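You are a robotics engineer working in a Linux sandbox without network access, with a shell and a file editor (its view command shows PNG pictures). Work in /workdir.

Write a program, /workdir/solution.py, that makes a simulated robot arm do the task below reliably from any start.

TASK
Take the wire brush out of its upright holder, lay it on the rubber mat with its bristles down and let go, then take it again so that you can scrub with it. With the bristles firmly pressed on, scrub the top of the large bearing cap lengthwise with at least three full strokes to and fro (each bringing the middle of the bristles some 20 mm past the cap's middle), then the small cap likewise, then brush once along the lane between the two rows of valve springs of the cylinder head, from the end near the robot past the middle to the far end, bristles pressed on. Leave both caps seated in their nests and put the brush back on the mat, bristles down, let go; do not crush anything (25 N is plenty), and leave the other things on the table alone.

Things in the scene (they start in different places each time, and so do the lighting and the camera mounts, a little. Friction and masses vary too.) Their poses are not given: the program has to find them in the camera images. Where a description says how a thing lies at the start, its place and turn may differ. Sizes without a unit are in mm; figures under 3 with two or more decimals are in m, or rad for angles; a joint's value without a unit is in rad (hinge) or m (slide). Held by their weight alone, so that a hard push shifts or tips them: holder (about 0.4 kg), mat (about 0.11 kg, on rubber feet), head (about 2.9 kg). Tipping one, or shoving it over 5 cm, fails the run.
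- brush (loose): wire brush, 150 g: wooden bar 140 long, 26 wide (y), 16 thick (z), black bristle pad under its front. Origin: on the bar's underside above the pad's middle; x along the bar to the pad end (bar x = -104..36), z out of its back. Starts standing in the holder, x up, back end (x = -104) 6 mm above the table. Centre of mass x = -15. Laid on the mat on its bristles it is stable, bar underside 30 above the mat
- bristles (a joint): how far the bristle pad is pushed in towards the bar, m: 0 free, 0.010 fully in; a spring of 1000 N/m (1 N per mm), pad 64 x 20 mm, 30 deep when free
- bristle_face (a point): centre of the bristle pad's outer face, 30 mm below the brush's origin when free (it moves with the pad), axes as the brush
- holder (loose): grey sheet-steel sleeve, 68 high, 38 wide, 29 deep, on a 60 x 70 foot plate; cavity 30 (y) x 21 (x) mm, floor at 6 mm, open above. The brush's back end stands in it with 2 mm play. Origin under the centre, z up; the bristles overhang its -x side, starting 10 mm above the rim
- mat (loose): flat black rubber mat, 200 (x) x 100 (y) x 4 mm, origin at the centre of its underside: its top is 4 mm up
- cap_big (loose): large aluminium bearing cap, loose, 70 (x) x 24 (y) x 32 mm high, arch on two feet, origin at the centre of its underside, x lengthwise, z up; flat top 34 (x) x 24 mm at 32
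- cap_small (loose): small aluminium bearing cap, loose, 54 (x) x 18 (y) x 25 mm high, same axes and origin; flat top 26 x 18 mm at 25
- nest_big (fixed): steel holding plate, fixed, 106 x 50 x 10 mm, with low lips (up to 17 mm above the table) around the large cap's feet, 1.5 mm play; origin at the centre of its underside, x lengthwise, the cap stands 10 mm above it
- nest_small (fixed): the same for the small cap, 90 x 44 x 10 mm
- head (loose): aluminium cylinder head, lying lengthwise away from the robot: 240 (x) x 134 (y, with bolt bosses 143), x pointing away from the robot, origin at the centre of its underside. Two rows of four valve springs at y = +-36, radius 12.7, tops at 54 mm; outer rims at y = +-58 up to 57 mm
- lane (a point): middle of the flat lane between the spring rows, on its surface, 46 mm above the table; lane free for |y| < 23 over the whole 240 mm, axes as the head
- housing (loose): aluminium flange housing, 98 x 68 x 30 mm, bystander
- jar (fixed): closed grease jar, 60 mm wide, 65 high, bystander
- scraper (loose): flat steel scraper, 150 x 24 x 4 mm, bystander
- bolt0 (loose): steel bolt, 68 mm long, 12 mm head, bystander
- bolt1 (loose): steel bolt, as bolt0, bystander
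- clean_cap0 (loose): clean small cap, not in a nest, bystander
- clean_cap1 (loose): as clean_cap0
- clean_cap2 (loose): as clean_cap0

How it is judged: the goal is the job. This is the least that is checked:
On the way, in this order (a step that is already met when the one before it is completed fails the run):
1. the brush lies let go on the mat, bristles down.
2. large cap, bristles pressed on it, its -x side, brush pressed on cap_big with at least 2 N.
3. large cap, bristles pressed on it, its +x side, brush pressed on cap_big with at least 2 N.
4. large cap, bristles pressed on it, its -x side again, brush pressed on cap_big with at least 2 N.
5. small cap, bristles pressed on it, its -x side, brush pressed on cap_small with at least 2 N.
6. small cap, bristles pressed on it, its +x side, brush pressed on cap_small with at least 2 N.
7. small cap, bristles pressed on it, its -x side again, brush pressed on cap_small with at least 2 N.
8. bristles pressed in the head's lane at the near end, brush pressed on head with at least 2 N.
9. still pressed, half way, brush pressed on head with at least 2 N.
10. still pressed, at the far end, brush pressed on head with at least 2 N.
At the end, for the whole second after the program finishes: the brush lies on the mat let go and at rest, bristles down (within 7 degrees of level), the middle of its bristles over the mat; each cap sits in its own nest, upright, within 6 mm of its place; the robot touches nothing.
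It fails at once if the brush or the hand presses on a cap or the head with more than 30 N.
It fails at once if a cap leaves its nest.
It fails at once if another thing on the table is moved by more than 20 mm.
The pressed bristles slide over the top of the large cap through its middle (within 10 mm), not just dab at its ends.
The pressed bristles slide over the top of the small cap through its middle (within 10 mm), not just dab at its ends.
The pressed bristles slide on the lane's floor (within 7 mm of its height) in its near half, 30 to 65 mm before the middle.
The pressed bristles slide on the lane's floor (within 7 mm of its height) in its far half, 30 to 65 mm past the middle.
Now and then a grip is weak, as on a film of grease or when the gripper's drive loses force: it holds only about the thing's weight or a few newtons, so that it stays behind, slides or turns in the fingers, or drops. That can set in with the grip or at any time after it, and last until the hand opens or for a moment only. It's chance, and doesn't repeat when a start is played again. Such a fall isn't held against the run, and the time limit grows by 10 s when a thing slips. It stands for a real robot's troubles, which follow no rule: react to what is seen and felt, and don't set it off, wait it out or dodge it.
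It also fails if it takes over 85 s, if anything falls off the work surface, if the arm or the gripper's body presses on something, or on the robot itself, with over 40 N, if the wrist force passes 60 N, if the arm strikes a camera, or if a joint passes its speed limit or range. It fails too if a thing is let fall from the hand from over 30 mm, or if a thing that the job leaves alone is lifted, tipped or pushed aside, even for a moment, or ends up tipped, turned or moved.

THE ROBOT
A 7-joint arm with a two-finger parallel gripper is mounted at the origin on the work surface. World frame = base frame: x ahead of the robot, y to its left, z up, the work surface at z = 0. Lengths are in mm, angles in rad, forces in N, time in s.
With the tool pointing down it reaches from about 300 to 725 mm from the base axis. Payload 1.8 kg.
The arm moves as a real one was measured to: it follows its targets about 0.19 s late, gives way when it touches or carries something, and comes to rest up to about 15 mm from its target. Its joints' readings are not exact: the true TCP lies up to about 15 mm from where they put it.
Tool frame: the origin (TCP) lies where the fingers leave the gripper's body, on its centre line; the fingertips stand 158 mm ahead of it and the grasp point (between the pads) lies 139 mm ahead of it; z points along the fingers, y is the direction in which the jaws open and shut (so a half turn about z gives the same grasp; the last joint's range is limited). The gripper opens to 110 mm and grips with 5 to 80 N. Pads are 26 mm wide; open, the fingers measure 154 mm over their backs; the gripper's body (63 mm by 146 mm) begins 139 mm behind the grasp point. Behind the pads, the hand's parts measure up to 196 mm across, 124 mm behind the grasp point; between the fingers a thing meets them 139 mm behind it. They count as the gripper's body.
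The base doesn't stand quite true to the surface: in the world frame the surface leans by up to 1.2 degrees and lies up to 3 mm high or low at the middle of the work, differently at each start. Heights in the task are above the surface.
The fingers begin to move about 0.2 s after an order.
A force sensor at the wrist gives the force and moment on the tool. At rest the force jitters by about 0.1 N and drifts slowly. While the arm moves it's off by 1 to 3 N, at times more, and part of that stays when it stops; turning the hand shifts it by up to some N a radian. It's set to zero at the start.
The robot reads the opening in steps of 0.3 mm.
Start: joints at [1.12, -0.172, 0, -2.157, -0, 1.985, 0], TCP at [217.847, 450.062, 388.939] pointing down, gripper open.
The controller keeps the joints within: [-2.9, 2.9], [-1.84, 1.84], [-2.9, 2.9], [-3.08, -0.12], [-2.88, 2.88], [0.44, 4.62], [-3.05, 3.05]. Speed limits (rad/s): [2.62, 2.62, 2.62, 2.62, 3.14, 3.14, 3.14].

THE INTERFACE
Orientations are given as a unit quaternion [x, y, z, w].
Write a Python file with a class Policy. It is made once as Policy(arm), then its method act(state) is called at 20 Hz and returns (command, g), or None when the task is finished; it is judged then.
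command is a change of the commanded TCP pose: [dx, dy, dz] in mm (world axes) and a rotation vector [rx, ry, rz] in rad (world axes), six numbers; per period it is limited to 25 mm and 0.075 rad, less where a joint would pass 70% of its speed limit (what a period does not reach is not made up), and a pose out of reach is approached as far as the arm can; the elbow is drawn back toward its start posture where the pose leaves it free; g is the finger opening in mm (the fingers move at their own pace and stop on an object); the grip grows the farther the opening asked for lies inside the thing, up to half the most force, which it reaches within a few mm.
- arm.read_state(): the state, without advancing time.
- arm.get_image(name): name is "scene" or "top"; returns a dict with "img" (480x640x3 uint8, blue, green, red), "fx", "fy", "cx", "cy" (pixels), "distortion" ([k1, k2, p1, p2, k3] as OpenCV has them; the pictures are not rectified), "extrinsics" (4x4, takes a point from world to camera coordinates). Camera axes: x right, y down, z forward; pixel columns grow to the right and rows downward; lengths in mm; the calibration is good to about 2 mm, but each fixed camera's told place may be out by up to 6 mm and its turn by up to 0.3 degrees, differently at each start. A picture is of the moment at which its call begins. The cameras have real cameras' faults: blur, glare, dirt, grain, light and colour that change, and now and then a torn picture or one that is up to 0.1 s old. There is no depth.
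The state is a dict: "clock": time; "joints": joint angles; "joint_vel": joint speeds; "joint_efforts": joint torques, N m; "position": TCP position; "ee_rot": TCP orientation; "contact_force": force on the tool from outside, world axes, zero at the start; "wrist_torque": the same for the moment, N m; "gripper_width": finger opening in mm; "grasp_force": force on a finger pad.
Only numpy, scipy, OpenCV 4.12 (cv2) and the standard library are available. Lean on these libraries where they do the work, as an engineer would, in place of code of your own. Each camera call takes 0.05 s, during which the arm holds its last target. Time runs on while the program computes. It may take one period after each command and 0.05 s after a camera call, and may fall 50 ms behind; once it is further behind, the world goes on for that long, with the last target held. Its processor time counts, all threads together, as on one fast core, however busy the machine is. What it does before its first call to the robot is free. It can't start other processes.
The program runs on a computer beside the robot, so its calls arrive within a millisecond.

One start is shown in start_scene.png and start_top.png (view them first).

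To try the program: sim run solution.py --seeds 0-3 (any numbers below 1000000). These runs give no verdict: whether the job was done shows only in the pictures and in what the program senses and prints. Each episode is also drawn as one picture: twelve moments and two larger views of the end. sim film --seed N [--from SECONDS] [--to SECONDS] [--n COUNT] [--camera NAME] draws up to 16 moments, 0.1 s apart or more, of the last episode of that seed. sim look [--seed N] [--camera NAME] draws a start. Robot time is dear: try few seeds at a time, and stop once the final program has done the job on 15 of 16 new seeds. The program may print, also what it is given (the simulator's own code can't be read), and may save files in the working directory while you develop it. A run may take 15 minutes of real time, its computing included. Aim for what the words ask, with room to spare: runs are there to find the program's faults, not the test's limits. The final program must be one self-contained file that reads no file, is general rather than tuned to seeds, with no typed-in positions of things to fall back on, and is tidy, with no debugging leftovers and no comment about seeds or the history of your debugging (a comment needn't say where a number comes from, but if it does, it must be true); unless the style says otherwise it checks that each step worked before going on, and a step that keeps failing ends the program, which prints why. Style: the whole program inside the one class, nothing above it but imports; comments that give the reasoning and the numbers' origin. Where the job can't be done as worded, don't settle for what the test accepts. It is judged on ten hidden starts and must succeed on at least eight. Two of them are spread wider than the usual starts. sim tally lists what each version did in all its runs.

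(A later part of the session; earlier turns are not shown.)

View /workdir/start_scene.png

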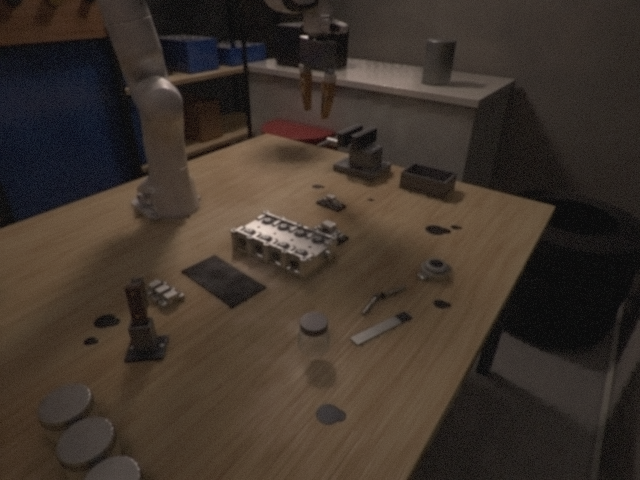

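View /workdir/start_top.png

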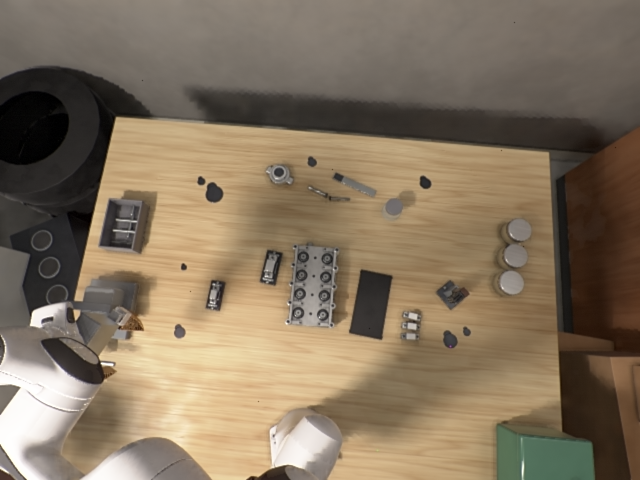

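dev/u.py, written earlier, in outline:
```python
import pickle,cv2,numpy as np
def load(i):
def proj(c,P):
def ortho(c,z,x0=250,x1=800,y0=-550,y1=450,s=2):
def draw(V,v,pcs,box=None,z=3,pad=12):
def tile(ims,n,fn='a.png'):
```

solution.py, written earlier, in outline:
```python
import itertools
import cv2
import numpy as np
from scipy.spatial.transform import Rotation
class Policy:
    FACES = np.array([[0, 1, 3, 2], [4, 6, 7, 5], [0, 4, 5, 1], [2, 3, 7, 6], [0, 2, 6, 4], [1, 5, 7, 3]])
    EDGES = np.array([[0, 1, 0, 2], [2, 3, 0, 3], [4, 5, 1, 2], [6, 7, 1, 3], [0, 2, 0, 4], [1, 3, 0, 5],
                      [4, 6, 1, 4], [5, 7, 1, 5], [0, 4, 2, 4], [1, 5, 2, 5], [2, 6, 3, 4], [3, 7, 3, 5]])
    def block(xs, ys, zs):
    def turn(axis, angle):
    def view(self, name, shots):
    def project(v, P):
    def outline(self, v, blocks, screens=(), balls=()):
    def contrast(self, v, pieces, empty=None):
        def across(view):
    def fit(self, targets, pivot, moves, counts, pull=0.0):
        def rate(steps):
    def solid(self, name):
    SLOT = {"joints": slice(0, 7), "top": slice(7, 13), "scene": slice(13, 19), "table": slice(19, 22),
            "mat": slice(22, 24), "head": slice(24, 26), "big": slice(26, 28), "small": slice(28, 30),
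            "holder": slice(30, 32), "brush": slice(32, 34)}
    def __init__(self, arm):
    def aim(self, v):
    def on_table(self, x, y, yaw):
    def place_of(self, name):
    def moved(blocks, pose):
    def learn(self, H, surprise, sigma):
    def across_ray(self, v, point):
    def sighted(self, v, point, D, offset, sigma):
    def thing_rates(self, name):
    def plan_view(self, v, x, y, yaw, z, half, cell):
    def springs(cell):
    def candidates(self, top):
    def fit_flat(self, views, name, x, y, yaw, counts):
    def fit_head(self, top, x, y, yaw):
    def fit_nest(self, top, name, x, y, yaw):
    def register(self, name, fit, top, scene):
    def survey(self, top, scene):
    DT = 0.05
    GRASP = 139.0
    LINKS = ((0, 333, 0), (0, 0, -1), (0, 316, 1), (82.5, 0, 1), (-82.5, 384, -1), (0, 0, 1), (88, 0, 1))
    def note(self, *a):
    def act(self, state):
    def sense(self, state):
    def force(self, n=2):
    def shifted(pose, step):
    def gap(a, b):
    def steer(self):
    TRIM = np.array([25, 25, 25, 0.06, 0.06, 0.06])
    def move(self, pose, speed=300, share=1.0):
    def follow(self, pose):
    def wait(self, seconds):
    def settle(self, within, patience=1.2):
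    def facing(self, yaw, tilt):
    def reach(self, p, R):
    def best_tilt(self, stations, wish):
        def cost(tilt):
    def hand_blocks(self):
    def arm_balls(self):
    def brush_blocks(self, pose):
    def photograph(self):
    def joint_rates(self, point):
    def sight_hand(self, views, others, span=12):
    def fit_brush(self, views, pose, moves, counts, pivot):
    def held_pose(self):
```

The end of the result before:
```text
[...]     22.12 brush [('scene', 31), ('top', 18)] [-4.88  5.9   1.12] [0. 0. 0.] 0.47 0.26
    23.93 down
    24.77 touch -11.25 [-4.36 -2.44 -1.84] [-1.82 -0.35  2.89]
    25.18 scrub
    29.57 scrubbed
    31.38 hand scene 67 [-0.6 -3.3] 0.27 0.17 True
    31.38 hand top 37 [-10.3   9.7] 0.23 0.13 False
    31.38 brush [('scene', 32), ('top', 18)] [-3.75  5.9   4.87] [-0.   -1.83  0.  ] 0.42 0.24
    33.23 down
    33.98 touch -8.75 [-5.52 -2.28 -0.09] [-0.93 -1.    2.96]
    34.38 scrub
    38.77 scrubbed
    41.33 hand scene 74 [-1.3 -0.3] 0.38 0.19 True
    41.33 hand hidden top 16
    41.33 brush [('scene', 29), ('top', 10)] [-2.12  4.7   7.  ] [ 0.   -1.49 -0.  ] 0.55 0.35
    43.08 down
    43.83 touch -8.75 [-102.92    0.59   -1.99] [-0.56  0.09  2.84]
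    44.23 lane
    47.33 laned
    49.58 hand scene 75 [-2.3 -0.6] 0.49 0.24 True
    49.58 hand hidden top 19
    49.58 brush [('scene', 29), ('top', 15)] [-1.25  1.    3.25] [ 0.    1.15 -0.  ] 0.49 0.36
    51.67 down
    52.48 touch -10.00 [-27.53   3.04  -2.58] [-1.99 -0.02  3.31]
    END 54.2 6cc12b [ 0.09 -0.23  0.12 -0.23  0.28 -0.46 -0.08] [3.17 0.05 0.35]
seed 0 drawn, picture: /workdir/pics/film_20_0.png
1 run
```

```bash
cd /workdir/dev; cat > show.py <<'E'
import sys;sys.path.insert(0,'/workdir')
from u import *;from solution import *
np.set_printoptions(precision=1,suppress=True,linewidth=200)
d=pickle.load(open(f'../data/r{sys.argv[1]}.pkl','rb'))
P=Policy(None)
def bylook(L):
    P.x=L['x'].copy();P.cov=L['cov'].copy();P.yaw=L['yaw'];P.holding=L['holding'];P.sense(L['state'])
    return [P.view(c,[i for n,i in L['shots'] if n==c]) for c in('scene','top')]
if sys.argv[2]=='log':
    t0,t1,k=float(sys.argv[3]),float(sys.argv[4]),int(sys.argv[5])
    for l in [l for l in d['log'] if t0<=l['clock']<=t1][::k]:
        e=P.gap(l['exp'],l['hand'])
        print('%.2f'%l['clock'],l['hand'][0],'err',e[:3],np.degrees(e[3:]),'trim',l['trim'][:3],'F',l['contact_force'],'M',l['wrist_torque']*100,'g %.1f w %.1f f %.1f'%(l['g'],l['gripper_width'],l['grasp_force']))
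else:
    ims=[]
    for L in d['looks']:
        after=next((l for l in d['log'] if l['clock']>L['state']['clock']),d['log'][-1])
        for v in bylook(dict(L,x=after['x'],holding=after['holding'])):
            b=P.hand_blocks()+(P.brush_blocks(P.held_pose()) if P.holding else [])
            m=draw(P,v,P.outline(v,b,(),P.arm_balls()),around(P,v,P.hand[0]+(20,0,30),60),3)
            cv2.putText(m,'%.1f'%L['state']['clock'],(5,20),0,.7,(0,0,255),2);ims.append(m)
    tile(ims,6)
E
python3 show.py 0 looks; python3 show.py 0 log 6.5 30 3
```

View /workdir/dev/a.png

```bash
cd /workdir; sim film --seed 0 --from 9 --to 19 --n 16
```

```text
6.53 [ 552.1 -353.6  129.3] err [15.  -9.6  1.2] [0.5 2.  0.3] trim [ 9.  -2.1 -2.6] F [ 1.4 -3.9 -1. ] M [-30.9 -39.9  -3.5] g 76.0 w 75.9 f 0.0
6.67 [ 550.5 -353.4  118.3] err [13.6 -9.5 -8.1] [0.5 1.5 0.2] trim [ 2.7  2.2 -0.3] F [ 2.  -3.2 -0.5] M [-31.4 -36.8  -2. ] g 76.0 w 75.9 f 0.0
6.83 [ 547.7 -351.3  114.9] err [ 10.7  -7.4 -11.2] [ 0.6  0.7 -0. ] trim [-2.6  5.9  4.6] F [ 2.2 -3.3 -0.9] M [-32.1 -32.5  -3. ] g 76.0 w 75.9 f 0.0
6.97 [ 543.5 -346.3  119.6] err [ 6.6 -2.4 -6.5] [ 0.7 -0.1 -0.2] trim [-6.2  7.8  8.4] F [ 1.7 -3.1 -0.2] M [-30.2 -25.8  -3.2] g 76.0 w 75.9 f 0.0
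7.12 [ 539.4 -340.7  127.3] err [2.5 3.2 1.2] [ 0.9 -0.8 -0.1] trim [-8.   7.2  9. ] F [ 1.2 -2.7  0.6] M [-26.5 -22.6  -3.6] g 76.0 w 75.9 f 0.0
7.28 [ 535.4 -337.7  132.3] err [-1.6  6.2  6.2] [ 0.8 -1.   0.2] trim [-7.8  4.8  6.8] F [ 1.6 -2.9 -0.3] M [-25.8 -20.7  -4.2] g 76.0 w 75.9 f 0.0
7.42 [ 532.8 -337.5  132.3] err [-4.1  6.3  6.2] [ 0.5 -0.8  0.6] trim [-6.3  1.9  3.8] F [ 1.6 -2.9 -0.2] M [-29.5 -24.4  -3.6] g 76.0 w 75.9 f 0.0
7.58 [ 531.1 -338.2  130.6] err [-5.8  5.7  4.5] [ 0.3 -0.5  0.9] trim [-3.9 -0.8  1.6] F [ 2.  -2.6 -0.6] M [-26.6 -25.2  -2.8] g 76.0 w 75.9 f 0.0
7.88 [ 531.3 -336.2  129.1] err [-5.6  7.7  3.1] [ 0.4 -0.3  0.6] trim [-1.3 -3.9 -0.1] F [ 1.9 -2.5 -0.2] M [-25.9 -26.6  -3.3] g 76.0 w 75.9 f 0.0
8.03 [ 530.9 -338.2  127.3] err [-6.1  5.6  1.3] [ 0.2 -0.2  0.5] trim [ 1.4 -6.9 -0.9] F [ 1.7 -2.8 -0.3] M [-24.2 -26.4  -2.7] g 76.0 w 75.9 f 0.0
8.18 [ 531.  -341.2  125.2] err [-6.1  2.4 -0.6] [-0.1 -0.   0.3] trim [ 4.2 -8.4 -0.9] F [ 1.3 -2.5 -0.1] M [-24.5 -24.8  -2.4] g 76.0 w 75.9 f 0.0
8.32 [ 533.8 -343.9  124.2] err [-3.4 -0.3 -1.6] [-0.2 -0.1  0.1] trim [ 6.2 -8.6 -0.3] F [ 1.5 -3.7  0.1] M [-24.9 -25.1  -2.8] g 76.0 w 75.9 f 0.0
8.47 [ 537.5 -345.5  124. ] err [ 0.4 -2.  -1.8] [-0.4 -0.2 -0. ] trim [ 6.6 -7.9  0.5] F [ 1.3 -3.1  0.1] M [-24.7 -26.8  -2.8] g 76.0 w 75.9 f 0.0
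8.62 [ 540.5 -346.2  124.2] err [ 3.4 -2.7 -1.6] [-0.4 -0.4 -0.1] trim [ 5.5 -6.8  1.2] F [ 1.7 -3.5 -0.5] M [-23.6 -26.8  -3.1] g 76.0 w 75.9 f 0.0
8.78 [ 541.9 -346.3  124.5] err [ 4.7 -2.8 -1.3] [-0.4 -0.5 -0. ] trim [ 3.5 -5.5  1.9] F [ 2.1 -3.  -0.3] M [-23.  -25.8  -3.2] g 76.0 w 75.9 f 0.0
8.93 [ 541.9 -346.3  124.6] err [ 4.8 -2.8 -1.2] [-0.4 -0.5 -0. ] trim [ 1.3 -4.3  2.4] F [ 1.5 -3.   0. ] M [-23.8 -25.5  -3.1] g 76.0 w 75.9 f 0.0
9.07 [ 540.6 -345.8  124.2] err [ 3.5 -2.3 -1.6] [-0.3 -0.3 -0. ] trim [-0.5 -3.2  3. ] F [ 1.5 -3.3 -0. ] M [-23.4 -24.9  -3.3] g 76.0 w 75.9 f 0.0
9.22 [ 539.2 -345.1  123.9] err [ 2.  -1.6 -1.9] [-0.1 -0.1 -0. ] trim [-1.6 -2.3  3.9] F [ 1.4 -3.2 -0.4] M [-24.1 -26.5  -3.2] g 21.0 w 75.9 f 0.0
9.38 [ 538.3 -344.6  123.7] err [ 1.1 -1.  -2.1] [0. 0. 0.] trim [-2.2 -1.8  4.8] F [ 1.8 -2.9 -0.1] M [-24.8 -26.8  -3. ] g 21.0 w 75.9 f 0.0
9.53 [ 538.  -344.3  123.7] err [ 0.9 -0.7 -2. ] [0.1 0.1 0. ] trim [-2.6 -1.4  5.7] F [ 1.8 -3.  -0.3] M [-25.5 -27.8  -3.3] g 21.0 w 32.4 f 0.0
9.68 [ 538.  -344.4  123.8] err [ 0.8 -0.9 -2. ] [ 0.   0.1 -0. ] trim [-3.  -1.1  6.6] F [ 1.6 -3.3 -0.3] M [-27.9 -26.5  -4. ] g 21.0 w 23.9 f 40.0
9.82 [ 538.  -344.4  123.8] err [ 0.9 -0.9 -2. ] [ 0.   0.1 -0. ] trim [-3.4 -0.7  7.5] F [ 1.7 -3.2 -0.3] M [-26.9 -23.   -3. ] g 21.0 w 23.9 f 40.0
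9.97 [ 538.  -344.4  123.9] err [ 0.9 -0.8 -4.5] [ 0.   0.1 -0. ] trim [-3.8 -0.3  8.9] F [ 1.6 -3.3 -2. ] M [-38.3 -39.3  -4. ] g 21.0 w 23.9 f 40.0
10.12 [ 538.  -344.1  127.1] err [  0.9  -0.5 -10.9] [0.1 0.1 0. ] trim [-4.1 -0.  12.5] F [ 2.1 -2.7 -3.2] M [-35.7 -42.9  -3.4] g 21.0 w 23.9 f 40.0
10.28 [ 537.7 -343.5  140.3] err [  0.6   0.2 -13.5] [0.2 0.2 0.1] trim [-4.4  0.  17.1] F [ 0.9 -3.5 -2.8] M [-31.9 -34.3  -3.6] g 21.0 w 23.9 f 40.0
10.43 [ 537.6 -343.5  163.5] err [ 0.4  0.4 -8.8] [0.1 0.1 0.1] trim [-4.5 -0.1 20.6] F [ 2. -3. -2.] M [-35.3 -31.1  -2.7] g 21.0 w 23.9 f 40.0
10.57 [ 537.2 -343.6  189.5] err [0.1 0.3 0.4] [ 0.  -0.1  0.1] trim [-4.6 -0.2 21.6] F [ 1.5 -3.4 -0.7] M [-30.2 -31.   -2.8] g 21.0 w 23.9 f 40.0
10.72 [ 536.8 -343.4  210. ] err [-0.3  0.6  9.2] [-0.  -0.3  0. ] trim [-4.5 -0.4 19. ] F [ 2.  -3.4 -0.5] M [-28.  -29.3  -2.8] g 21.0 w 23.9 f 40.0
10.88 [ 536.7 -343.5  218.9] err [-0.5  0.6 14. ] [-0.1 -0.3  0. ] trim [-4.3 -0.7 13.4] F [ 1.6 -3.  -0.6] M [-29.1 -31.   -3.5] g 21.0 w 23.9 f 40.0
11.03 [ 536.3 -343.3  218.1] err [-1.2 -0.1 12.5] [ 0.   0.1 -0.2] trim [-4.  -0.9  7.5] F [ 1.6 -3.2 -1.4] M [-31.2 -30.3  -2.8] g 21.0 w 23.9 f 40.0
11.18 [ 537.1 -341.1  213.4] err [-2.3 -3.9  7.8] [ 0.8  1.8 -1.3] trim [-3.2 -0.2  4.1] F [ 0.3 -3.2 -1.5] M [-31.5 -18.2  -1.9] g 21.0 w 23.9 f 40.0
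11.32 [ 547.9 -337.4  203.7] err [  4.5 -12.5  -1.8] [ 1.1  3.  -2.8] trim [-3.5  1.7  3.7] F [ 1.  -4.3 -1.9] M [-34.6 -23.7  -2.2] g 21.0 w 23.9 f 40.0
11.47 [ 559.9 -327.2  197.8] err [ 10.8 -19.8  -7.4] [ 0.9  3.7 -3.1] trim [-4.6  4.   4.5] F [ 2.6 -3.8 -3.8] M [-20.7  -7.7  -4.4] g 21.0 w 23.9 f 40.0
11.62 [ 569.1 -308.4  199. ] err [ 13.4 -21.3  -5.8] [ 0.7  4.  -2.8] trim [-5.9  6.1  5.2] F [ 1.8 -3.9 -0.4] M [-9.2 22.5 -5.2] g 21.0 w 23.9 f 40.0
11.78 [ 575.5 -281.3  202.1] err [ 12.9 -15.1  -2.3] [ 0.9  3.5 -2.2] trim [-7.2  7.9  5.5] F [ 1.8 -3.2  0.2] M [ 6.8 53.8 -3.4] g 21.0 w 23.9 f 40.0
11.93 [ 577.8 -253.3  202.6] err [ 9.1 -5.9 -1.5] [ 1.1  2.8 -1.4] trim [-8.4  8.9  5.7] F [ 2.6 -2.8 -0. ] M [17.1 87.5 -1. ] g 21.0 w 23.9 f 40.0
12.07 [ 577.  -230.4  200.5] err [ 3.6  2.6 -3.3] [ 1.   1.8 -0.5] trim [-9.3  8.9  6.1] F [ 1.8 -1.  -0.9] M [ 19.7 117.3   0.9] g 24.5 w 23.9 f 40.0
12.22 [ 574.5 -215.9  197.7] err [-1.7  8.9 -1.7] [0.5 0.6 0.4] trim [-9.3  6.9  6.9] F [ 1.2 -1.2  0.3] M [ 20.6 133.9   3. ] g 24.5 w 23.9 f 40.0
12.38 [ 570.7 -211.2  191.1] err [-6.2 11.5  6.2] [-0.1 -0.7  1.1] trim [-7.8  3.3  5.8] F [ 1.3 -1.2 -0.6] M [ 14.7 139.6  -0.9] g 24.5 w 24.8 f 14.0
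12.53 [ 566.3 -211.8  178.1] err [-10.6  10.5  14.4] [-0.1 -1.4  1.1] trim [-5.   0.1  2.3] F [ 0.8 -0.7  0.4] M [ 11.5 146.6  -3.1] g 24.5 w 24.8 f 13.8
12.68 [ 563.6 -213.8  156.8] err [-13.4   8.4  12.6] [-0.1 -1.5  0.9] trim [-1.1 -2.8 -2.2] F [ 0.9 -2.3 -0.3] M [  9.8 146.8  -5. ] g 24.5 w 24.8 f 13.8
12.82 [ 561.3 -215.5  132.8] err [-15.7   6.7  -1.3] [-0.1 -0.6  0.7] trim [ 5.  -5.7 -3.3] F [ 0.8 -1.6 -1.4] M [ 16.1 159.4  -2.5] g 24.5 w 24.8 f 13.8
12.97 [ 565.  -219.1  119.9] err [-10.9   3.  -11.8] [-0.3  0.2  0.5] trim [10.9 -7.6 -3.3] F [ 1.8 -2.3 -0.8] M [ 12.5 151.8  -5.3] g 24.5 w 24.8 f 13.8
13.12 [ 572.1 -221.8  118.5] err [  0.   -0.2 -11.6] [-0.4 -0.   0.5] trim [12.6 -8.  -3.3] F [ 1.7 -2.   0.1] M [ 11.9 136.1  -3.5] g 24.5 w 24.8 f 13.8
13.28 [ 574.4 -222.7  118.6] err [ 9.2 -1.9 -8.8] [-0.5 -0.4  0.5] trim [ 9.9 -7.4 -3.3] F [ 1.5 -1.4 -0.9] M [ 23.4 143.5   1.6] g 24.5 w 24.8 f 13.8
13.43 [ 571.8 -223.9  116.7] err [16.2 -4.3 -6.7] [-0.5 -0.5  0.3] trim [ 4.4 -6.1 -3.3] F [ 2.3 -1.2  0.7] M [ 14.8 126.9  -2.1] g 24.5 w 24.8 f 13.8
13.57 [ 561.4 -225.1  108.4] err [17.1 -6.9 -9.4] [-0.2 -0.1 -0.3] trim [-1.8 -3.9 -3.3] F [ 2.3 -2.3 -0.7] M [  9.8 128.   -5.7] g 24.5 w 24.8 f 13.8
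13.72 [ 545.1 -223.7   98.6] err [ 13.2  -7.  -12. ] [ 0.1  0.2 -0.8] trim [-6.8 -1.4 -3.3] F [ 2.2 -1.9  0.2] M [ 2.9 48.8 -3.9] g 24.5 w 24.8 f 13.7
13.88 [ 531.7 -221.5   95.8] err [12.3 -6.5 -6.1] [-0.1 -0.4 -0.9] trim [-11.    0.8  -3.3] F [ 3.  -2.2  1.8] M [-10.   18.5  -9.1] g 24.5 w 24.8 f 13.6
14.03 [ 516.5 -217.9   90.9] err [ 8.7 -4.3 -1.1] [-0.1 -0.9 -0.7] trim [-14.4   2.5  -3.3] F [ 2.5 -2.7  2. ] M [-11.1  21.4  -9.7] g 24.5 w 24.8 f 13.5
14.18 [ 500.1 -214.4   81.8] err [ 2.6 -2.1  0.2] [ 0.  -0.8 -0.5] trim [-15.9   3.5  -3.3] F [ 2.7 -1.8  2. ] M [-10.9  24.  -10.9] g 24.5 w 24.8 f 13.4
14.32 [ 486.4 -211.4   71.8] err [-2.7 -0.2  0.5] [ 0.1 -0.5 -0.2] trim [-15.6   3.8  -3.3] F [ 3.2 -2.2  1.1] M [-14.5  25.5 -12.7] g 24.5 w 24.8 f 13.1
14.47 [ 477.  -208.7   64.7] err [-5.7  1.6  2.9] [ 0.2 -0.5 -0. ] trim [-13.7   3.4  -3.3] F [ 3.1 -2.4  1.6] M [-16.3  25.1 -13.8] g 24.5 w 24.8 f 12.8
14.62 [ 473.2 -207.8   61. ] err [-4.9  2.   7.3] [ 0.  -0.8  0.1] trim [-11.6   2.6  -3.3] F [ 3.4 -2.9  3.8] M [-22.5 -21.4 -14.2] g 24.5 w 24.8 f 12.7
14.78 [ 471.4 -207.5   58.2] err [-3.8  1.9 10.8] [-0.2 -0.9  0.2] trim [-9.9  1.8 -3.3] F [ 1.1 -1.8  7.6] M [ 0.8  5.  -3.6] g 24.5 w 24.8 f 12.6
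14.93 [ 470.4 -207.5   56.4] err [-3.   1.6 12.9] [-0.3 -0.9  0.2] trim [-8.4  1.  -3.3] F [-1.2 -1.1  9.8] M [25.1 34.4  6.8] g 24.5 w 24.8 f 12.6
15.07 [ 470.2 -207.6   55.6] err [-2.6  1.5 13.6] [-0.4 -0.8  0.4] trim [-7.2  0.3 -3.3] F [-3.5 -0.5 11.2] M [32.5 78.1  4.7] g 24.5 w 24.8 f 12.6
15.22 [ 470.2 -207.7   54.9] err [-2.5  1.4 13.2] [-0.5 -0.4  0.5] trim [-6.1 -0.3 -7.3] F [-4.7 -0.  12.4] M [ 44.5 101.7   9.4] g 24.5 w 24.8 f 12.6
15.38 [ 469.9 -207.7   53.9] err [-2.9  1.3 13.3] [-0.4 -0.1  0.4] trim [ -4.9  -0.9 -13.2] F [-3.1 -0.7 12.5] M [37.  68.8 10.8] g 24.5 w 24.8 f 12.5
15.53 [ 467.7 -207.6   49.7] err [-5.   1.5 10.6] [-0.1  0.3 -0. ] trim [ -3.   -1.5 -18.5] F [-5.6 -0.3 14.3] M [41.  99.4 14.9] g 24.5 w 24.8 f 12.5
15.68 [ 465.8 -207.6   46. ] err [-7.   1.5  7.2] [ 0.   0.3 -0.4] trim [ -0.1  -2.2 -22.2] F [-8.2  1.1 18.6] M [ 76.9 150.9  28.6] g 24.5 w 24.8 f 12.6
15.82 [ 464.1 -207.4   42.2] err [-8.6  1.6  3.5] [ 0.1  0.3 -0.5] trim [  3.5  -2.9 -24.4] F [-8.5  1.  16.3] M [ 67.7 161.   24.1] g 24.5 w 24.8 f 12.6
15.97 [ 465.9 -208.    37.3] err [-6.9  1.1 -1.4] [ 0.1  0.4 -0.3] trim [  7.   -3.5 -24.5] F [-9.9  2.3 19.3] M [ 96.1 166.6  39.3] g 24.5 w 24.8 f 12.2
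16.12 [ 470.  -209.    36.7] err [-2.8  0.  -2. ] [-0.   0.3 -0.1] trim [  8.9  -3.6 -23.6] F [-7.9  0.6 16.3] M [ 62.  164.1  20.9] g 70.0 w 24.8 f 12.2
16.27 [ 473.3 -210.    36.6] err [ 0.6 -1.  -2.1] [-0.1  0.2  0. ] trim [  9.1  -3.3 -22.7] F [-8.4  0.7 17.4] M [ 69.5 163.9  26. ] g 70.0 w 24.8 f 12.2
16.43 [ 475.9 -208.5   28.9] err [ 3.2  0.5 -9.8] [0.2 0.7 0.2] trim [  8.   -3.2 -19.8] F [ 1.1 -2.8  1.5] M [ 2.9 88.3 -5.7] g 70.0 w 63.4 f 0.0
16.57 [ 477.6 -209.2   26. ] err [  4.9  -0.2 -12.8] [0.1 0.9 0.2] trim [  5.9  -3.4 -14. ] F [-4.4  0.4 11.5] M [ 64.8 143.6  27.2] g 70.0 w 69.6 f 5.1
16.73 [ 477.6 -209.6   26.4] err [  4.9  -0.6 -12.3] [0.1 0.9 0.1] trim [ 3.7 -3.1 -8.4] F [-2.7  0.7  8.3] M [ 65.  130.1  27.4] g 70.0 w 69.9 f 3.8
17.02 [ 479.  -210.5   28.2] err [  6.2  -1.4 -10.6] [ 0.2  0.6 -0. ] trim [ 1.1 -2.6 -3.4] F [ 0.2 -0.6  3.2] M [ 48.7 106.2  16.6] g 70.0 w 69.9 f 1.1
17.18 [ 479.  -210.9   28.6] err [  5.   -1.3 -11.3] [-0.1 -0.4  0.1] trim [-1.2 -2.   1.2] F [ 0.3 -0.1  1.7] M [ 45.4 100.8  13.4] g 70.0 w 69.9 f 0.6
17.32 [ 481.1 -217.7   32.3] err [  3.5  -6.7 -10.9] [-1.1 -2.3  0.3] trim [-2.4 -0.7  4.6] F [ 0.8 -1.7  0.5] M [ 3.9 88.5 -4.9] g 70.0 w 69.9 f 0.0
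17.48 [ 484.8 -221.2   37.8] err [ 4.3 -9.2 -8.2] [-1.2 -2.9  0.4] trim [-3.8  2.3  7.7] F [ 2.7 -1.9  0.2] M [-1.5 71.  -6.1] g 70.0 w 69.9 f 0.0
17.62 [ 484.7 -218.5   42.7] err [ 3.5 -6.2 -3.9] [-0.8 -1.7  0.2] trim [-5.5  5.6 10. ] F [ 2.1 -1.4  0.2] M [ 2.6 67.  -2.8] g 70.0 w 69.9 f 0.0
17.77 [ 483.2 -213.9   45.9] err [ 1.9 -1.5 -0.8] [-0.2 -0.7 -0. ] trim [-6.6  7.  10.8] F [ 1.7 -1.6  0.6] M [ 4.1 64.6 -2.7] g 70.0 w 69.9 f 0.0
17.93 [ 482.  -210.5   47.6] err [0.7 1.9 1. ] [ 0.2 -0.1 -0.2] trim [-7.   6.6 10.6] F [ 1.9 -1.5  0.8] M [ 2.1 61.1 -3.2] g 70.0 w 69.9 f 0.0
18.07 [ 481.4 -208.9   48. ] err [0.  3.5 1.3] [ 0.3  0.2 -0.2] trim [-7.1  5.2 10. ] F [ 2.  -1.6  1. ] M [ 2.2 59.4 -2.5] g 70.0 w 69.9 f 0.0
18.23 [ 480.9 -208.6   47.6] err [-0.5  3.8  0.9] [ 0.3  0.2 -0.2] trim [-7.   3.5  9.5] F [ 1.8 -2.2  0.7] M [ 1.1 60.5 -3.4] g 70.0 w 69.9 f 0.0
18.38 [ 480.2 -209.2   47.4] err [-1.1  3.2  0.7] [ 0.4  0.3 -0.2] trim [-6.6  2.   9.2] F [ 1.9 -1.7  1. ] M [ 1.9 60.5 -3.3] g 70.0 w 69.9 f 0.0
18.52 [ 479.5 -210.8   47.4] err [-1.8  1.6  0.7] [ 0.4  0.3 -0.4] trim [-5.9  1.   8.9] F [ 1.8 -2.   1. ] M [ 0.1 60.  -3.4] g 70.0 w 69.9 f 0.0
18.68 [ 479.  -212.1   47.4] err [-2.4  0.3  0.7] [ 0.4  0.3 -0.6] trim [-4.9  0.7  8.6] F [ 1.9 -1.9  0.8] M [ 0.4 60.8 -3.9] g 21.0 w 69.9 f 0.0
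18.82 [ 479.  -211.9   47.3] err [-2.3  0.4  0.6] [ 0.4  0.3 -0.6] trim [-3.8  0.6  8.3] F [ 1.8 -1.6  0.7] M [ 0.8 60.9 -3.5] g 21.0 w 69.9 f 0.0
18.98 [ 479.4 -210.9   47.3] err [-1.9  1.4  0.6] [ 0.4  0.2 -0.5] trim [-2.9  0.1  8. ] F [ 1.7 -2.1  0.5] M [ 0.3 60.  -3.5] g 21.0 w 44.1 f 0.0
19.12 [ 479.7 -210.4   47.3] err [-1.7  1.9  0.6] [ 0.4  0.2 -0.3] trim [-2.1 -0.8  7.8] F [ 2.2 -2.2  0.8] M [ 4.4 48.1 -3.3] g 21.0 w 23.7 f 40.0
19.27 [ 479.7 -210.4   47.3] err [-1.7  2.   0.6] [ 0.3  0.2 -0.1] trim [-1.4 -1.6  7.5] F [ 1.9 -2.   0.7] M [-1.4 51.9 -6.2] g 21.0 w 23.7 f 40.0
19.43 [ 479.7 -210.4   47.3] err [-1.7  2.  -1.7] [0.3 0.2 0.1] trim [-0.6 -2.5  7.6] F [ 1.9 -1.7  0.7] M [ 3.9 56.1 -3.7] g 21.0 w 23.7 f 40.0
19.57 [ 480.4 -211.7   49.4] err [ -1.    0.6 -14.7] [-0.2  0.2  0.7] trim [-0.1 -3.  11. ] F [ 1.9 -1.6 -2. ] M [10.7 87.3 -0.8] g 21.0 w 23.7 f 40.0
19.73 [ 482.3 -214.5   62.9] err [  1.   -2.1 -27.3] [-0.8  0.2  1.2] trim [-0.2 -2.7 17.1] F [ 0.9 -1.6 -2.6] M [ 6.7 88.2 -2.4] g 21.0 w 23.7 f 40.0
19.88 [ 485.8 -215.2   93.4] err [  4.1  -4.8 -23.1] [-0.7  0.1  1.2] trim [-1.  -1.8 23.6] F [ 0.9 -3.1 -2.5] M [ 2.8 79.7 -3.1] g 21.0 w 23.7 f 40.0
20.02 [ 488.9 -211.2  129.1] err [  4.9 -14.5  -2.2] [-0.5 -0.4  0.8] trim [-2.4  1.4 25. ] F [ 1.4 -3.7  0.3] M [-19.3  76.5 -10.9] g 21.0 w 23.7 f 40.0
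20.18 [ 493.5 -191.7  151.1] err [  4.5 -23.5  16.5] [-0.3 -0.7  0.3] trim [-3.4  5.7 22.7] F [ 1.5 -4.5  1.8] M [-22.3  77.1 -12.1] g 21.0 w 23.7 f 40.0
20.32 [ 496.4 -150.5  152.1] err [  0.2 -24.   16.8] [0.3 0.4 0.2] trim [-3.7  9.  20.3] F [ 2. -3. -1.] M [-15.1  88.9  -8.9] g 21.0 w 23.7 f 40.0
20.48 [501.5 -94.1 146.1] err [ -3.6 -19.   10.5] [0.6 1.5 0.4] trim [-3.4 11.1 19. ] F [ 0.7 -2.5 -0.7] M [-6.3 87.4 -5.7] g 21.0 w 23.7 f 40.0
20.62 [509.3 -32.5 142.7] err [ -5.7 -14.3   6.8] [0.4 1.9 0.5] trim [-3.  12.4 18.4] F [ 2.4 -2.7 -2.1] M [ 2.  90.1 -2.1] g 21.0 w 23.7 f 40.0
20.77 [516.   28.2 143.5] err [ -9.  -11.4   7.3] [-0.   1.7  0.5] trim [-2.4 13.4 17.9] F [ 1.3 -2.3 -0.3] M [12.3 82.5  0.9] g 21.0 w 23.7 f 40.0
20.93 [518.5  84.2 145. ] err [-15.8  -9.1   8.5] [-0.8  1.2  0.5] trim [-1.2 14.3 17.1] F [ 0.5 -2.2 -1.9] M [ 15.6 106.7   1.4] g 21.0 w 23.7 f 40.0
21.07 [522.  133.2 146.1] err [-20.2  -5.3   9.4] [-1.5  0.6  0.4] trim [ 1.1 15.  16. ] F [ 2.4 -1.3 -0.8] M [ 22.6 117.9   2.8] g 21.0 w 23.7 f 40.0
21.23 [529.3 171.5 146.8] err [-18.6   0.1   9.9] [-1.8 -0.2  0.4] trim [ 4.7 15.3 14.2] F [ 2.9 -1.1 -0.3] M [ 26.8 118.6   4.2] g 21.0 w 23.7 f 40.0
21.38 [538.3 197.7 146.4] err [-12.7   8.4   9.5] [-1.1 -0.9  0.3] trim [ 9.3 13.5 11.2] F [ 0.8  0.1 -0.3] M [ 29.3 123.5   8.2] g 21.0 w 23.7 f 40.0
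21.52 [547.1 207.2 143.9] err [-4.6 13.4  7. ] [-0.1 -0.9  0.1] trim [12.4  8.1  7.7] F [ 0.9 -0.  -0.5] M [ 21.4 121.7   5.8] g 21.0 w 23.7 f 40.0
21.68 [554.3 202.9 139.4] err [2.4 8.3 2.5] [ 0.5 -0.3 -0.4] trim [12.3  3.3  5.9] F [ 1.6 -1.3 -0.5] M [  5.6 115.2  -1.5] g 21.0 w 23.7 f 40.0
21.82 [557.7 195.6 134.8] err [ 5.8  0.9 -2.2] [ 0.9  0.3 -1.2] trim [10.1  1.9  6.2] F [ 2.9 -2.1 -0.7] M [ -2.9 112.1  -5.8] g 21.0 w 23.7 f 40.0
21.98 [557.8 194.8 133.2] err [ 5.8  0.  -3.7] [ 1.   0.5 -1.1] trim [7.4 2.2 7.9] F [ 1.7 -2.1 -0.5] M [ -2.5 117.2  -5.5] g 21.0 w 23.7 f 40.0
22.27 [556.8 197.6 133.3] err [ 4.7  3.  -2.2] [ 0.9  0.1 -0.8] trim [5.2 1.3 9.2] F [ 1.3 -1.7 -0.7] M [  2.4 119.3  -2.9] g 21.0 w 23.7 f 40.0
22.43 [554.9 195.9 131.4] err [1.5 2.3 5. ] [ 0.1 -1.6 -0.1] trim [4.2 0.2 8.5] F [ 1.5 -0.9  0.1] M [  9.6 110.1  -0.1] g 21.0 w 23.7 f 40.0
22.57 [551.5 189.2 123. ] err [-3.8 -3.1 10.2] [-1.  -2.5  0. ] trim [4.7 0.5 6.4] F [ 0.4 -1.4  0.3] M [  4.1 108.9  -4. ] g 21.0 w 23.7 f 40.0
22.73 [552.1 185.3 111.1] err [-4.5 -6.1  8. ] [-1.2 -1.7  0.1] trim [6.2 2.3 3.5] F [ 1.2 -2.2 -0. ] M [ 2.  93.7 -4.5] g 21.0 w 23.7 f 40.0
22.88 [556.2 185.9 100.6] err [-0.8 -5.2 -0.2] [-0.6 -0.2  0.2] trim [7.1 4.8 2.4] F [ 2.5 -1.1 -1.2] M [ 0.9 78.  -3. ] g 21.0 w 23.7 f 40.0
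23.02 [559.4 189.2  94.2] err [ 2.4 -1.8 -6.2] [-0.   0.5  0.2] trim [6.4 6.1 4.4] F [ 1.5 -1.7 -1.3] M [-0.7 73.5 -2.9] g 21.0 w 23.7 f 40.0
23.18 [560.1 192.8  92.5] err [ 3.1  1.8 -7.9] [0.3 0.7 0.2] trim [5.1 5.9 7.9] F [ 1.4 -1.5 -1.3] M [-0.2 75.5 -2.7] g 21.0 w 23.7 f 40.0
23.32 [560.2 195.9  93.1] err [ 3.2  4.9 -7.3] [0.4 0.7 0.2] trim [ 3.7  4.1 11.2] F [ 1.6 -1.4 -0.9] M [ 1.3 75.4 -1.7] g 21.0 w 23.7 f 40.0
23.48 [560.4 196.9  93.9] err [ 3.3  5.8 -6.5] [0.4 0.6 0.2] trim [ 2.2  1.5 14.3] F [ 1.5 -1.9 -1.2] M [-0.2 79.9 -2.4] g 21.0 w 23.7 f 40.0
23.62 [561.9 195.9  96.8] err [ 4.9  4.8 -3.5] [0.3 0.3 0.1] trim [ 0.3 -0.8 16.4] F [ 2.1 -1.7 -1. ] M [-0.5 77.  -2.5] g 21.0 w 23.7 f 40.0
23.77 [563.5 194.1 100.8] err [6.5 3.1 0.4] [ 0.2 -0.   0. ] trim [-2.5 -2.5 16.8] F [ 1.9 -1.2 -0.4] M [ 0.4 74.3 -2.7] g 21.0 w 23.7 f 40.0
23.93 [562.6 192.2 103. ] err [5.6 1.2 2.6] [-0.  -0.2 -0. ] trim [-5.2 -3.3 15.9] F [ 2.1 -1.9 -1. ] M [ 1.1 75.7 -3. ] g 21.0 w 23.7 f 40.0
24.07 [559.4 190.5 102.7] err [ 2.4 -0.6  3.8] [-0.2 -0.1 -0.1] trim [-6.8 -3.3 14.5] F [ 1.9 -1.1 -1.5] M [ 1.7 76.3 -3.5] g 21.0 w 23.7 f 40.0
24.23 [555.2 188.9  99.5] err [-1.8 -2.2  3.9] [-0.5  0.2 -0. ] trim [-6.6 -2.6 12.7] F [ 2.5 -1.7 -0.5] M [ 4.9 75.5 -2.4] g 21.0 w 23.7 f 40.0
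24.38 [551.1 187.   95.5] err [-5.9 -4.1  3.6] [-0.7  0.6 -0. ] trim [-4.6 -1.  11.1] F [ 1.6 -1.4 -0.9] M [ 4.3 76.8 -3.4] g 21.0 w 23.7 f 40.0
24.52 [549.4 186.2  92.9] err [-7.7 -4.9  4.7] [-0.7  0.7  0. ] trim [-1.3  1.1  9.2] F [ 1.4 -2.  -0.5] M [ 3.1 78.3 -3.1] g 21.0 w 23.7 f 40.0
24.68 [550.6 187.6  90.1] err [-6.4 -3.6  5.7] [-0.4  0.4  0.1] trim [1.8 3.  6.8] F [ 1.  -1.7  1.4] M [-6.  73.3 -5.8] g 21.0 w 23.7 f 40.0
24.82 [553.7 189.5  87.7] err [-3.4 -1.7  7.1] [ 0.1 -0.   0.2] trim [3.7 4.  5.9] F [ 0.7 -1.9  2.8] M [-9.  67.5 -5.4] g 21.0 w 23.7 f 40.0
24.98 [555.8 190.5  85.7] err [-1.2 -0.8  7. ] [ 0.3 -0.4  0.4] trim [4.5 4.5 5.9] F [ 0.4 -2.4  5. ] M [-13.3  71.6  -6.4] g 21.0 w 23.7 f 40.0
25.12 [556.2 190.8  85.4] err [-0.8 -0.4  7.5] [ 0.3 -0.5  0.3] trim [4.9 4.7 5.9] F [ 0.2 -2.6  5.3] M [-22.   74.2  -8.3] g 21.0 w 23.7 f 40.0
25.27 [556.8 191.3  85.8] err [ 2.8 -0.1  8.4] [ 0.3 -0.6  0.3] trim [4.7 4.8 5.9] F [ 1.2 -2.6  5.4] M [-26.8  54.6  -9.3] g 21.0 w 23.7 f 40.0
25.43 [555.9 192.7  85.3] err [16.1  0.5  8.3] [ 0.2 -0.6  0.1] trim [0.4 4.7 5.9] F [ 3.3 -3.   5.3] M [-34.2 -21.6 -12.7] g 21.0 w 23.7 f 40.0
25.57 [550.  197.   84.1] err [18.7  4.5  7.4] [ 0.3 -0.5  0.1] trim [-7.5  3.4  5.9] F [ 4.  -2.6  6.3] M [-18.9 -41.   -9. ] g 21.0 w 23.7 f 40.0
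25.73 [542.2 199.7  84.6] err [7.1 7.4 8.1] [ 0.3 -0.5  0.2] trim [-12.6   0.5   5.9] F [ 2.  -1.5  6.3] M [  0.5 -24.2  -4. ] g 21.0 w 23.7 f 40.0
25.88 [541.  198.6  85.4] err [-8.9  7.   8.9] [ 0.2 -0.5  0.1] trim [-11.5  -2.1   5.9] F [0.6 0.1 5.2] M [52.8 50.  11.8] g 21.0 w 23.7 f 40.0
26.02 [546.3 193.4  86.3] err [-22.    2.7  10. ] [ 0.2 -0.7 -0.4] trim [-5.4 -3.6  5.9] F [-0.9 -1.2  4.6] M [20.7 86.9  2.1] g 21.0 w 23.7 f 40.0
26.18 [561.  186.9  87. ] err [-20.1  -3.1  11.1] [ 0.1 -0.7 -0.7] trim [ 2.9 -3.1  5.9] F [ 0.4 -1.7  3.4] M [ 7.  85.1 -2.1] g 21.0 w 23.7 f 40.0
26.32 [576.5 184.2  86. ] err [-5.2 -5.8 10.7] [-0.  -0.5 -0.7] trim [ 7.7 -0.7  5.9] F [ 1.  -2.2  5.1] M [ 1.1 71.3 -2.7] g 21.0 w 23.7 f 40.0
26.48 [582.7 185.4  84.3] err [12.8 -5.2  9.5] [-0.  -0.4 -0.5] trim [5.1 1.4 5.9] F [ 2.4 -3.6  6.2] M [-54.8  15.1 -15. ] g 21.0 w 23.7 f 40.0
26.62 [579.8 188.9  83.8] err [28.1 -2.7  9.2] [-0.1 -0.3 -0. ] trim [-2.6  2.7  5.9] F [ 4.1 -2.6  7.2] M [-26.3 -57.  -10.7] g 21.0 w 23.7 f 40.0
26.77 [565.4 195.7  83.1] err [29.2  3.4  8.5] [-0.2  0.   0.8] trim [-13.3   2.2   5.9] F [ 3.6 -2.4  7. ] M [-11.9 -72.6  -8.1] g 21.0 w 23.7 f 40.0
26.93 [545.3 201.   83.9] err [14.2  8.4  9. ] [-0.   0.2  1. ] trim [-22.   -0.9   5.9] F [ 2.7 -0.6  6.6] M [  7.5 -58.9  -2.1] g 21.0 w 23.7 f 40.0
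27.07 [531.6 200.   84.8] err [-7.6  7.9  9.8] [0.  0.3 0.8] trim [-21.9  -4.4   5.9] F [ 2.5 -0.7  5.7] M [ 28.2 -29.9   3.6] g 21.0 w 23.7 f 40.0
27.23 [531.8 194.2  85.4] err [-24.4   2.9  10.4] [-0.   0.2  0.3] trim [-15.5  -6.1   5.9] F [ 0.2 -0.4  5.2] M [37.2 42.8  8.7] g 21.0 w 23.7 f 40.0
27.38 [542.2 186.9  86.7] err [-31.4  -3.5  11.9] [ 0.  -0.1 -0.6] trim [-5.3 -5.5  5.9] F [-0.1 -1.5  3.6] M [ 4.1 71.5 -2.5] g 21.0 w 23.7 f 40.0
27.52 [561.5 183.4  86.6] err [-21.3  -6.5  12.4] [ 0.1 -0.4 -0.9] trim [ 5.2 -3.2  5.9] F [ 1.3 -1.6  4.6] M [ 1.3 70.1 -3.3] g 21.0 w 23.7 f 40.0
27.68 [577.6 183.9  84.9] err [-1.3 -6.2 11.3] [ 0.1 -0.5 -0.8] trim [ 8.9 -0.3  5.9] F [ 0.8 -2.   5.4] M [-6.7 62.  -5. ] g 21.0 w 23.7 f 40.0
27.82 [581.8 186.   83.4] err [17.7 -4.9 10.2] [ 0.1 -0.4 -0.5] trim [4.7 1.6 5.9] F [ 2.5 -3.7  6.6] M [-54.8 -14.2 -16.8] g 21.0 w 23.7 f 40.0
27.98 [577.2 190.2  83.1] err [31.5 -1.7  9.9] [ 0.  -0.3 -0. ] trim [-4.4  2.6  5.9] F [ 4.8 -2.9  7.2] M [-23.5 -71.1 -10.3] g 21.0 w 23.7 f 40.0
28.12 [560.7 197.2  82.8] err [27.6  4.7  9.4] [0.  0.  0.7] trim [-15.8   1.6   5.9] F [ 4.2 -1.2  8. ] M [ -8.3 -76.1  -6.7] g 21.0 w 23.7 f 40.0
28.27 [541.5 201.1  83.8] err [9.1 8.6 9.9] [0.1 0.2 0.9] trim [-22.9  -1.8   5.9] F [ 2.  -1.2  6.5] M [  8.4 -58.6  -1.9] g 21.0 w 23.7 f 40.0
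28.43 [531.5 199.1  84.8] err [-12.7   7.2  10.7] [0.1 0.3 0.7] trim [-20.8  -4.9   5.9] F [ 1.1 -0.6  6.3] M [ 41.5 -17.8   8.9] g 21.0 w 23.7 f 40.0
28.57 [534.1 193.6  85.3] err [-28.4   2.6  11.1] [0.1 0.2 0.1] trim [-13.1  -6.4   5.9] F [ 0.3 -1.1  4.9] M [23.8 58.5  3.9] g 21.0 w 23.7 f 40.0
28.73 [547.5 187.4  86.6] err [-30.4  -2.8  12.7] [ 0.1 -0.2 -0.6] trim [-2.1 -6.   5.9] F [-0.5 -1.4  4.6] M [ 6.  73.5 -1.8] g 21.0 w 23.7 f 40.0
28.88 [567.  183.5  85.9] err [-15.9  -6.4  12.4] [-0.  -0.5 -0.7] trim [ 7.2 -3.6  5.9] F [-0.4 -2.7  4.9] M [ 2.1 69.  -3. ] g 21.0 w 23.7 f 40.0
29.02 [580.  184.   84.2] err [ 5.1 -6.3 11.3] [-0.1 -0.5 -0.6] trim [ 8.1 -0.8  5.9] F [ 1.4 -1.2  7. ] M [-7.3 62.3 -4.6] g 21.0 w 23.7 f 40.0
29.18 [581.1 185.6  83.3] err [23.1 -5.6 10.5] [-0.1 -0.4 -0.4] trim [2.3 1.1 5.9] F [ 3.6 -4.   7.4] M [-52.5 -35.2 -16.4] g 21.0 w 23.7 f 40.0
29.32 [573.  190.4  82.7] err [32.5 -1.7  9.8] [-0.2 -0.2  0.2] trim [-8.   2.2  5.9] F [ 5.3 -3.   8.5] M [-20.7 -76.2  -8.8] g 21.0 w 23.7 f 40.0
29.48 [554.7 197.2  83. ] err [23.3  4.6  9.8] [-0.1  0.   0.7] trim [-19.3   1.1   5.9] F [ 3.9 -1.2  7.2] M [ -4.5 -73.6  -5.7] g 21.0 w 23.7 f 40.0
29.62 [536.6 199.8  83.7] err [ 7.   7.2 10.5] [0.  0.1 0.7] trim [-24.8  -1.9   2.8] F [ 2.5 -0.4  5.8] M [ 10.4 -61.8  -1.9] g 21.0 w 23.7 f 40.0
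29.77 [524.4 197.6  84. ] err [-4.9  4.9  4.7] [0.1 0.2 0.5] trim [-24.1  -4.4  -0.5] F [ 2.4 -0.3  6.5] M [ 17.3 -53.2   1.2] g 21.0 w 23.7 f 40.0
29.93 [519.7 195.3  88.5] err [ -9.6   2.6 -10. ] [0.1 0.  0.4] trim [-21.4  -5.5   0.9] F [ 2.6 -0.5  1. ] M [21.9 25.9  3.4] g 21.0 w 23.7 f 40.0
```

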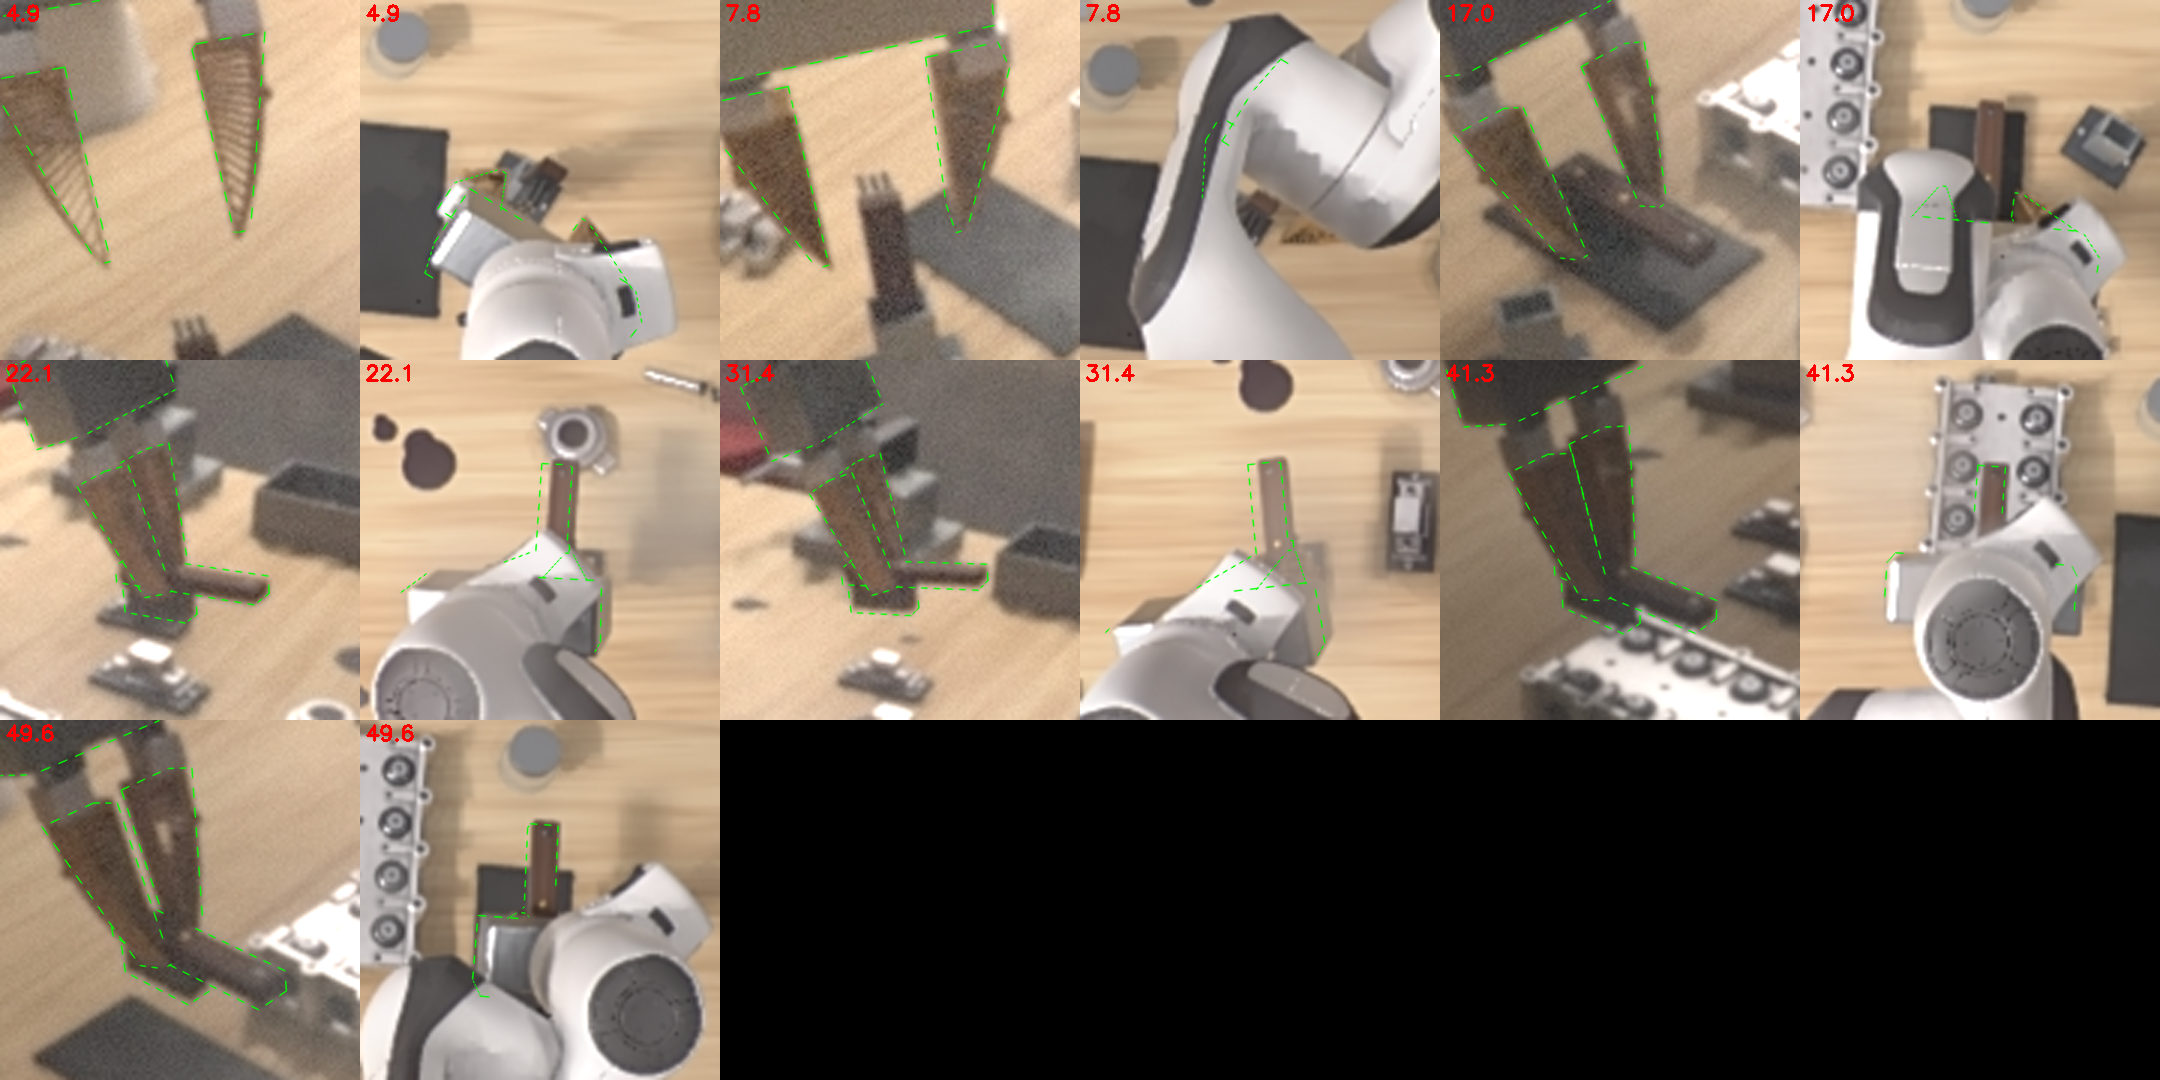

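```text
picture: /workdir/pics/part_0_0.png
```

View /workdir/pics/part_0_0.png

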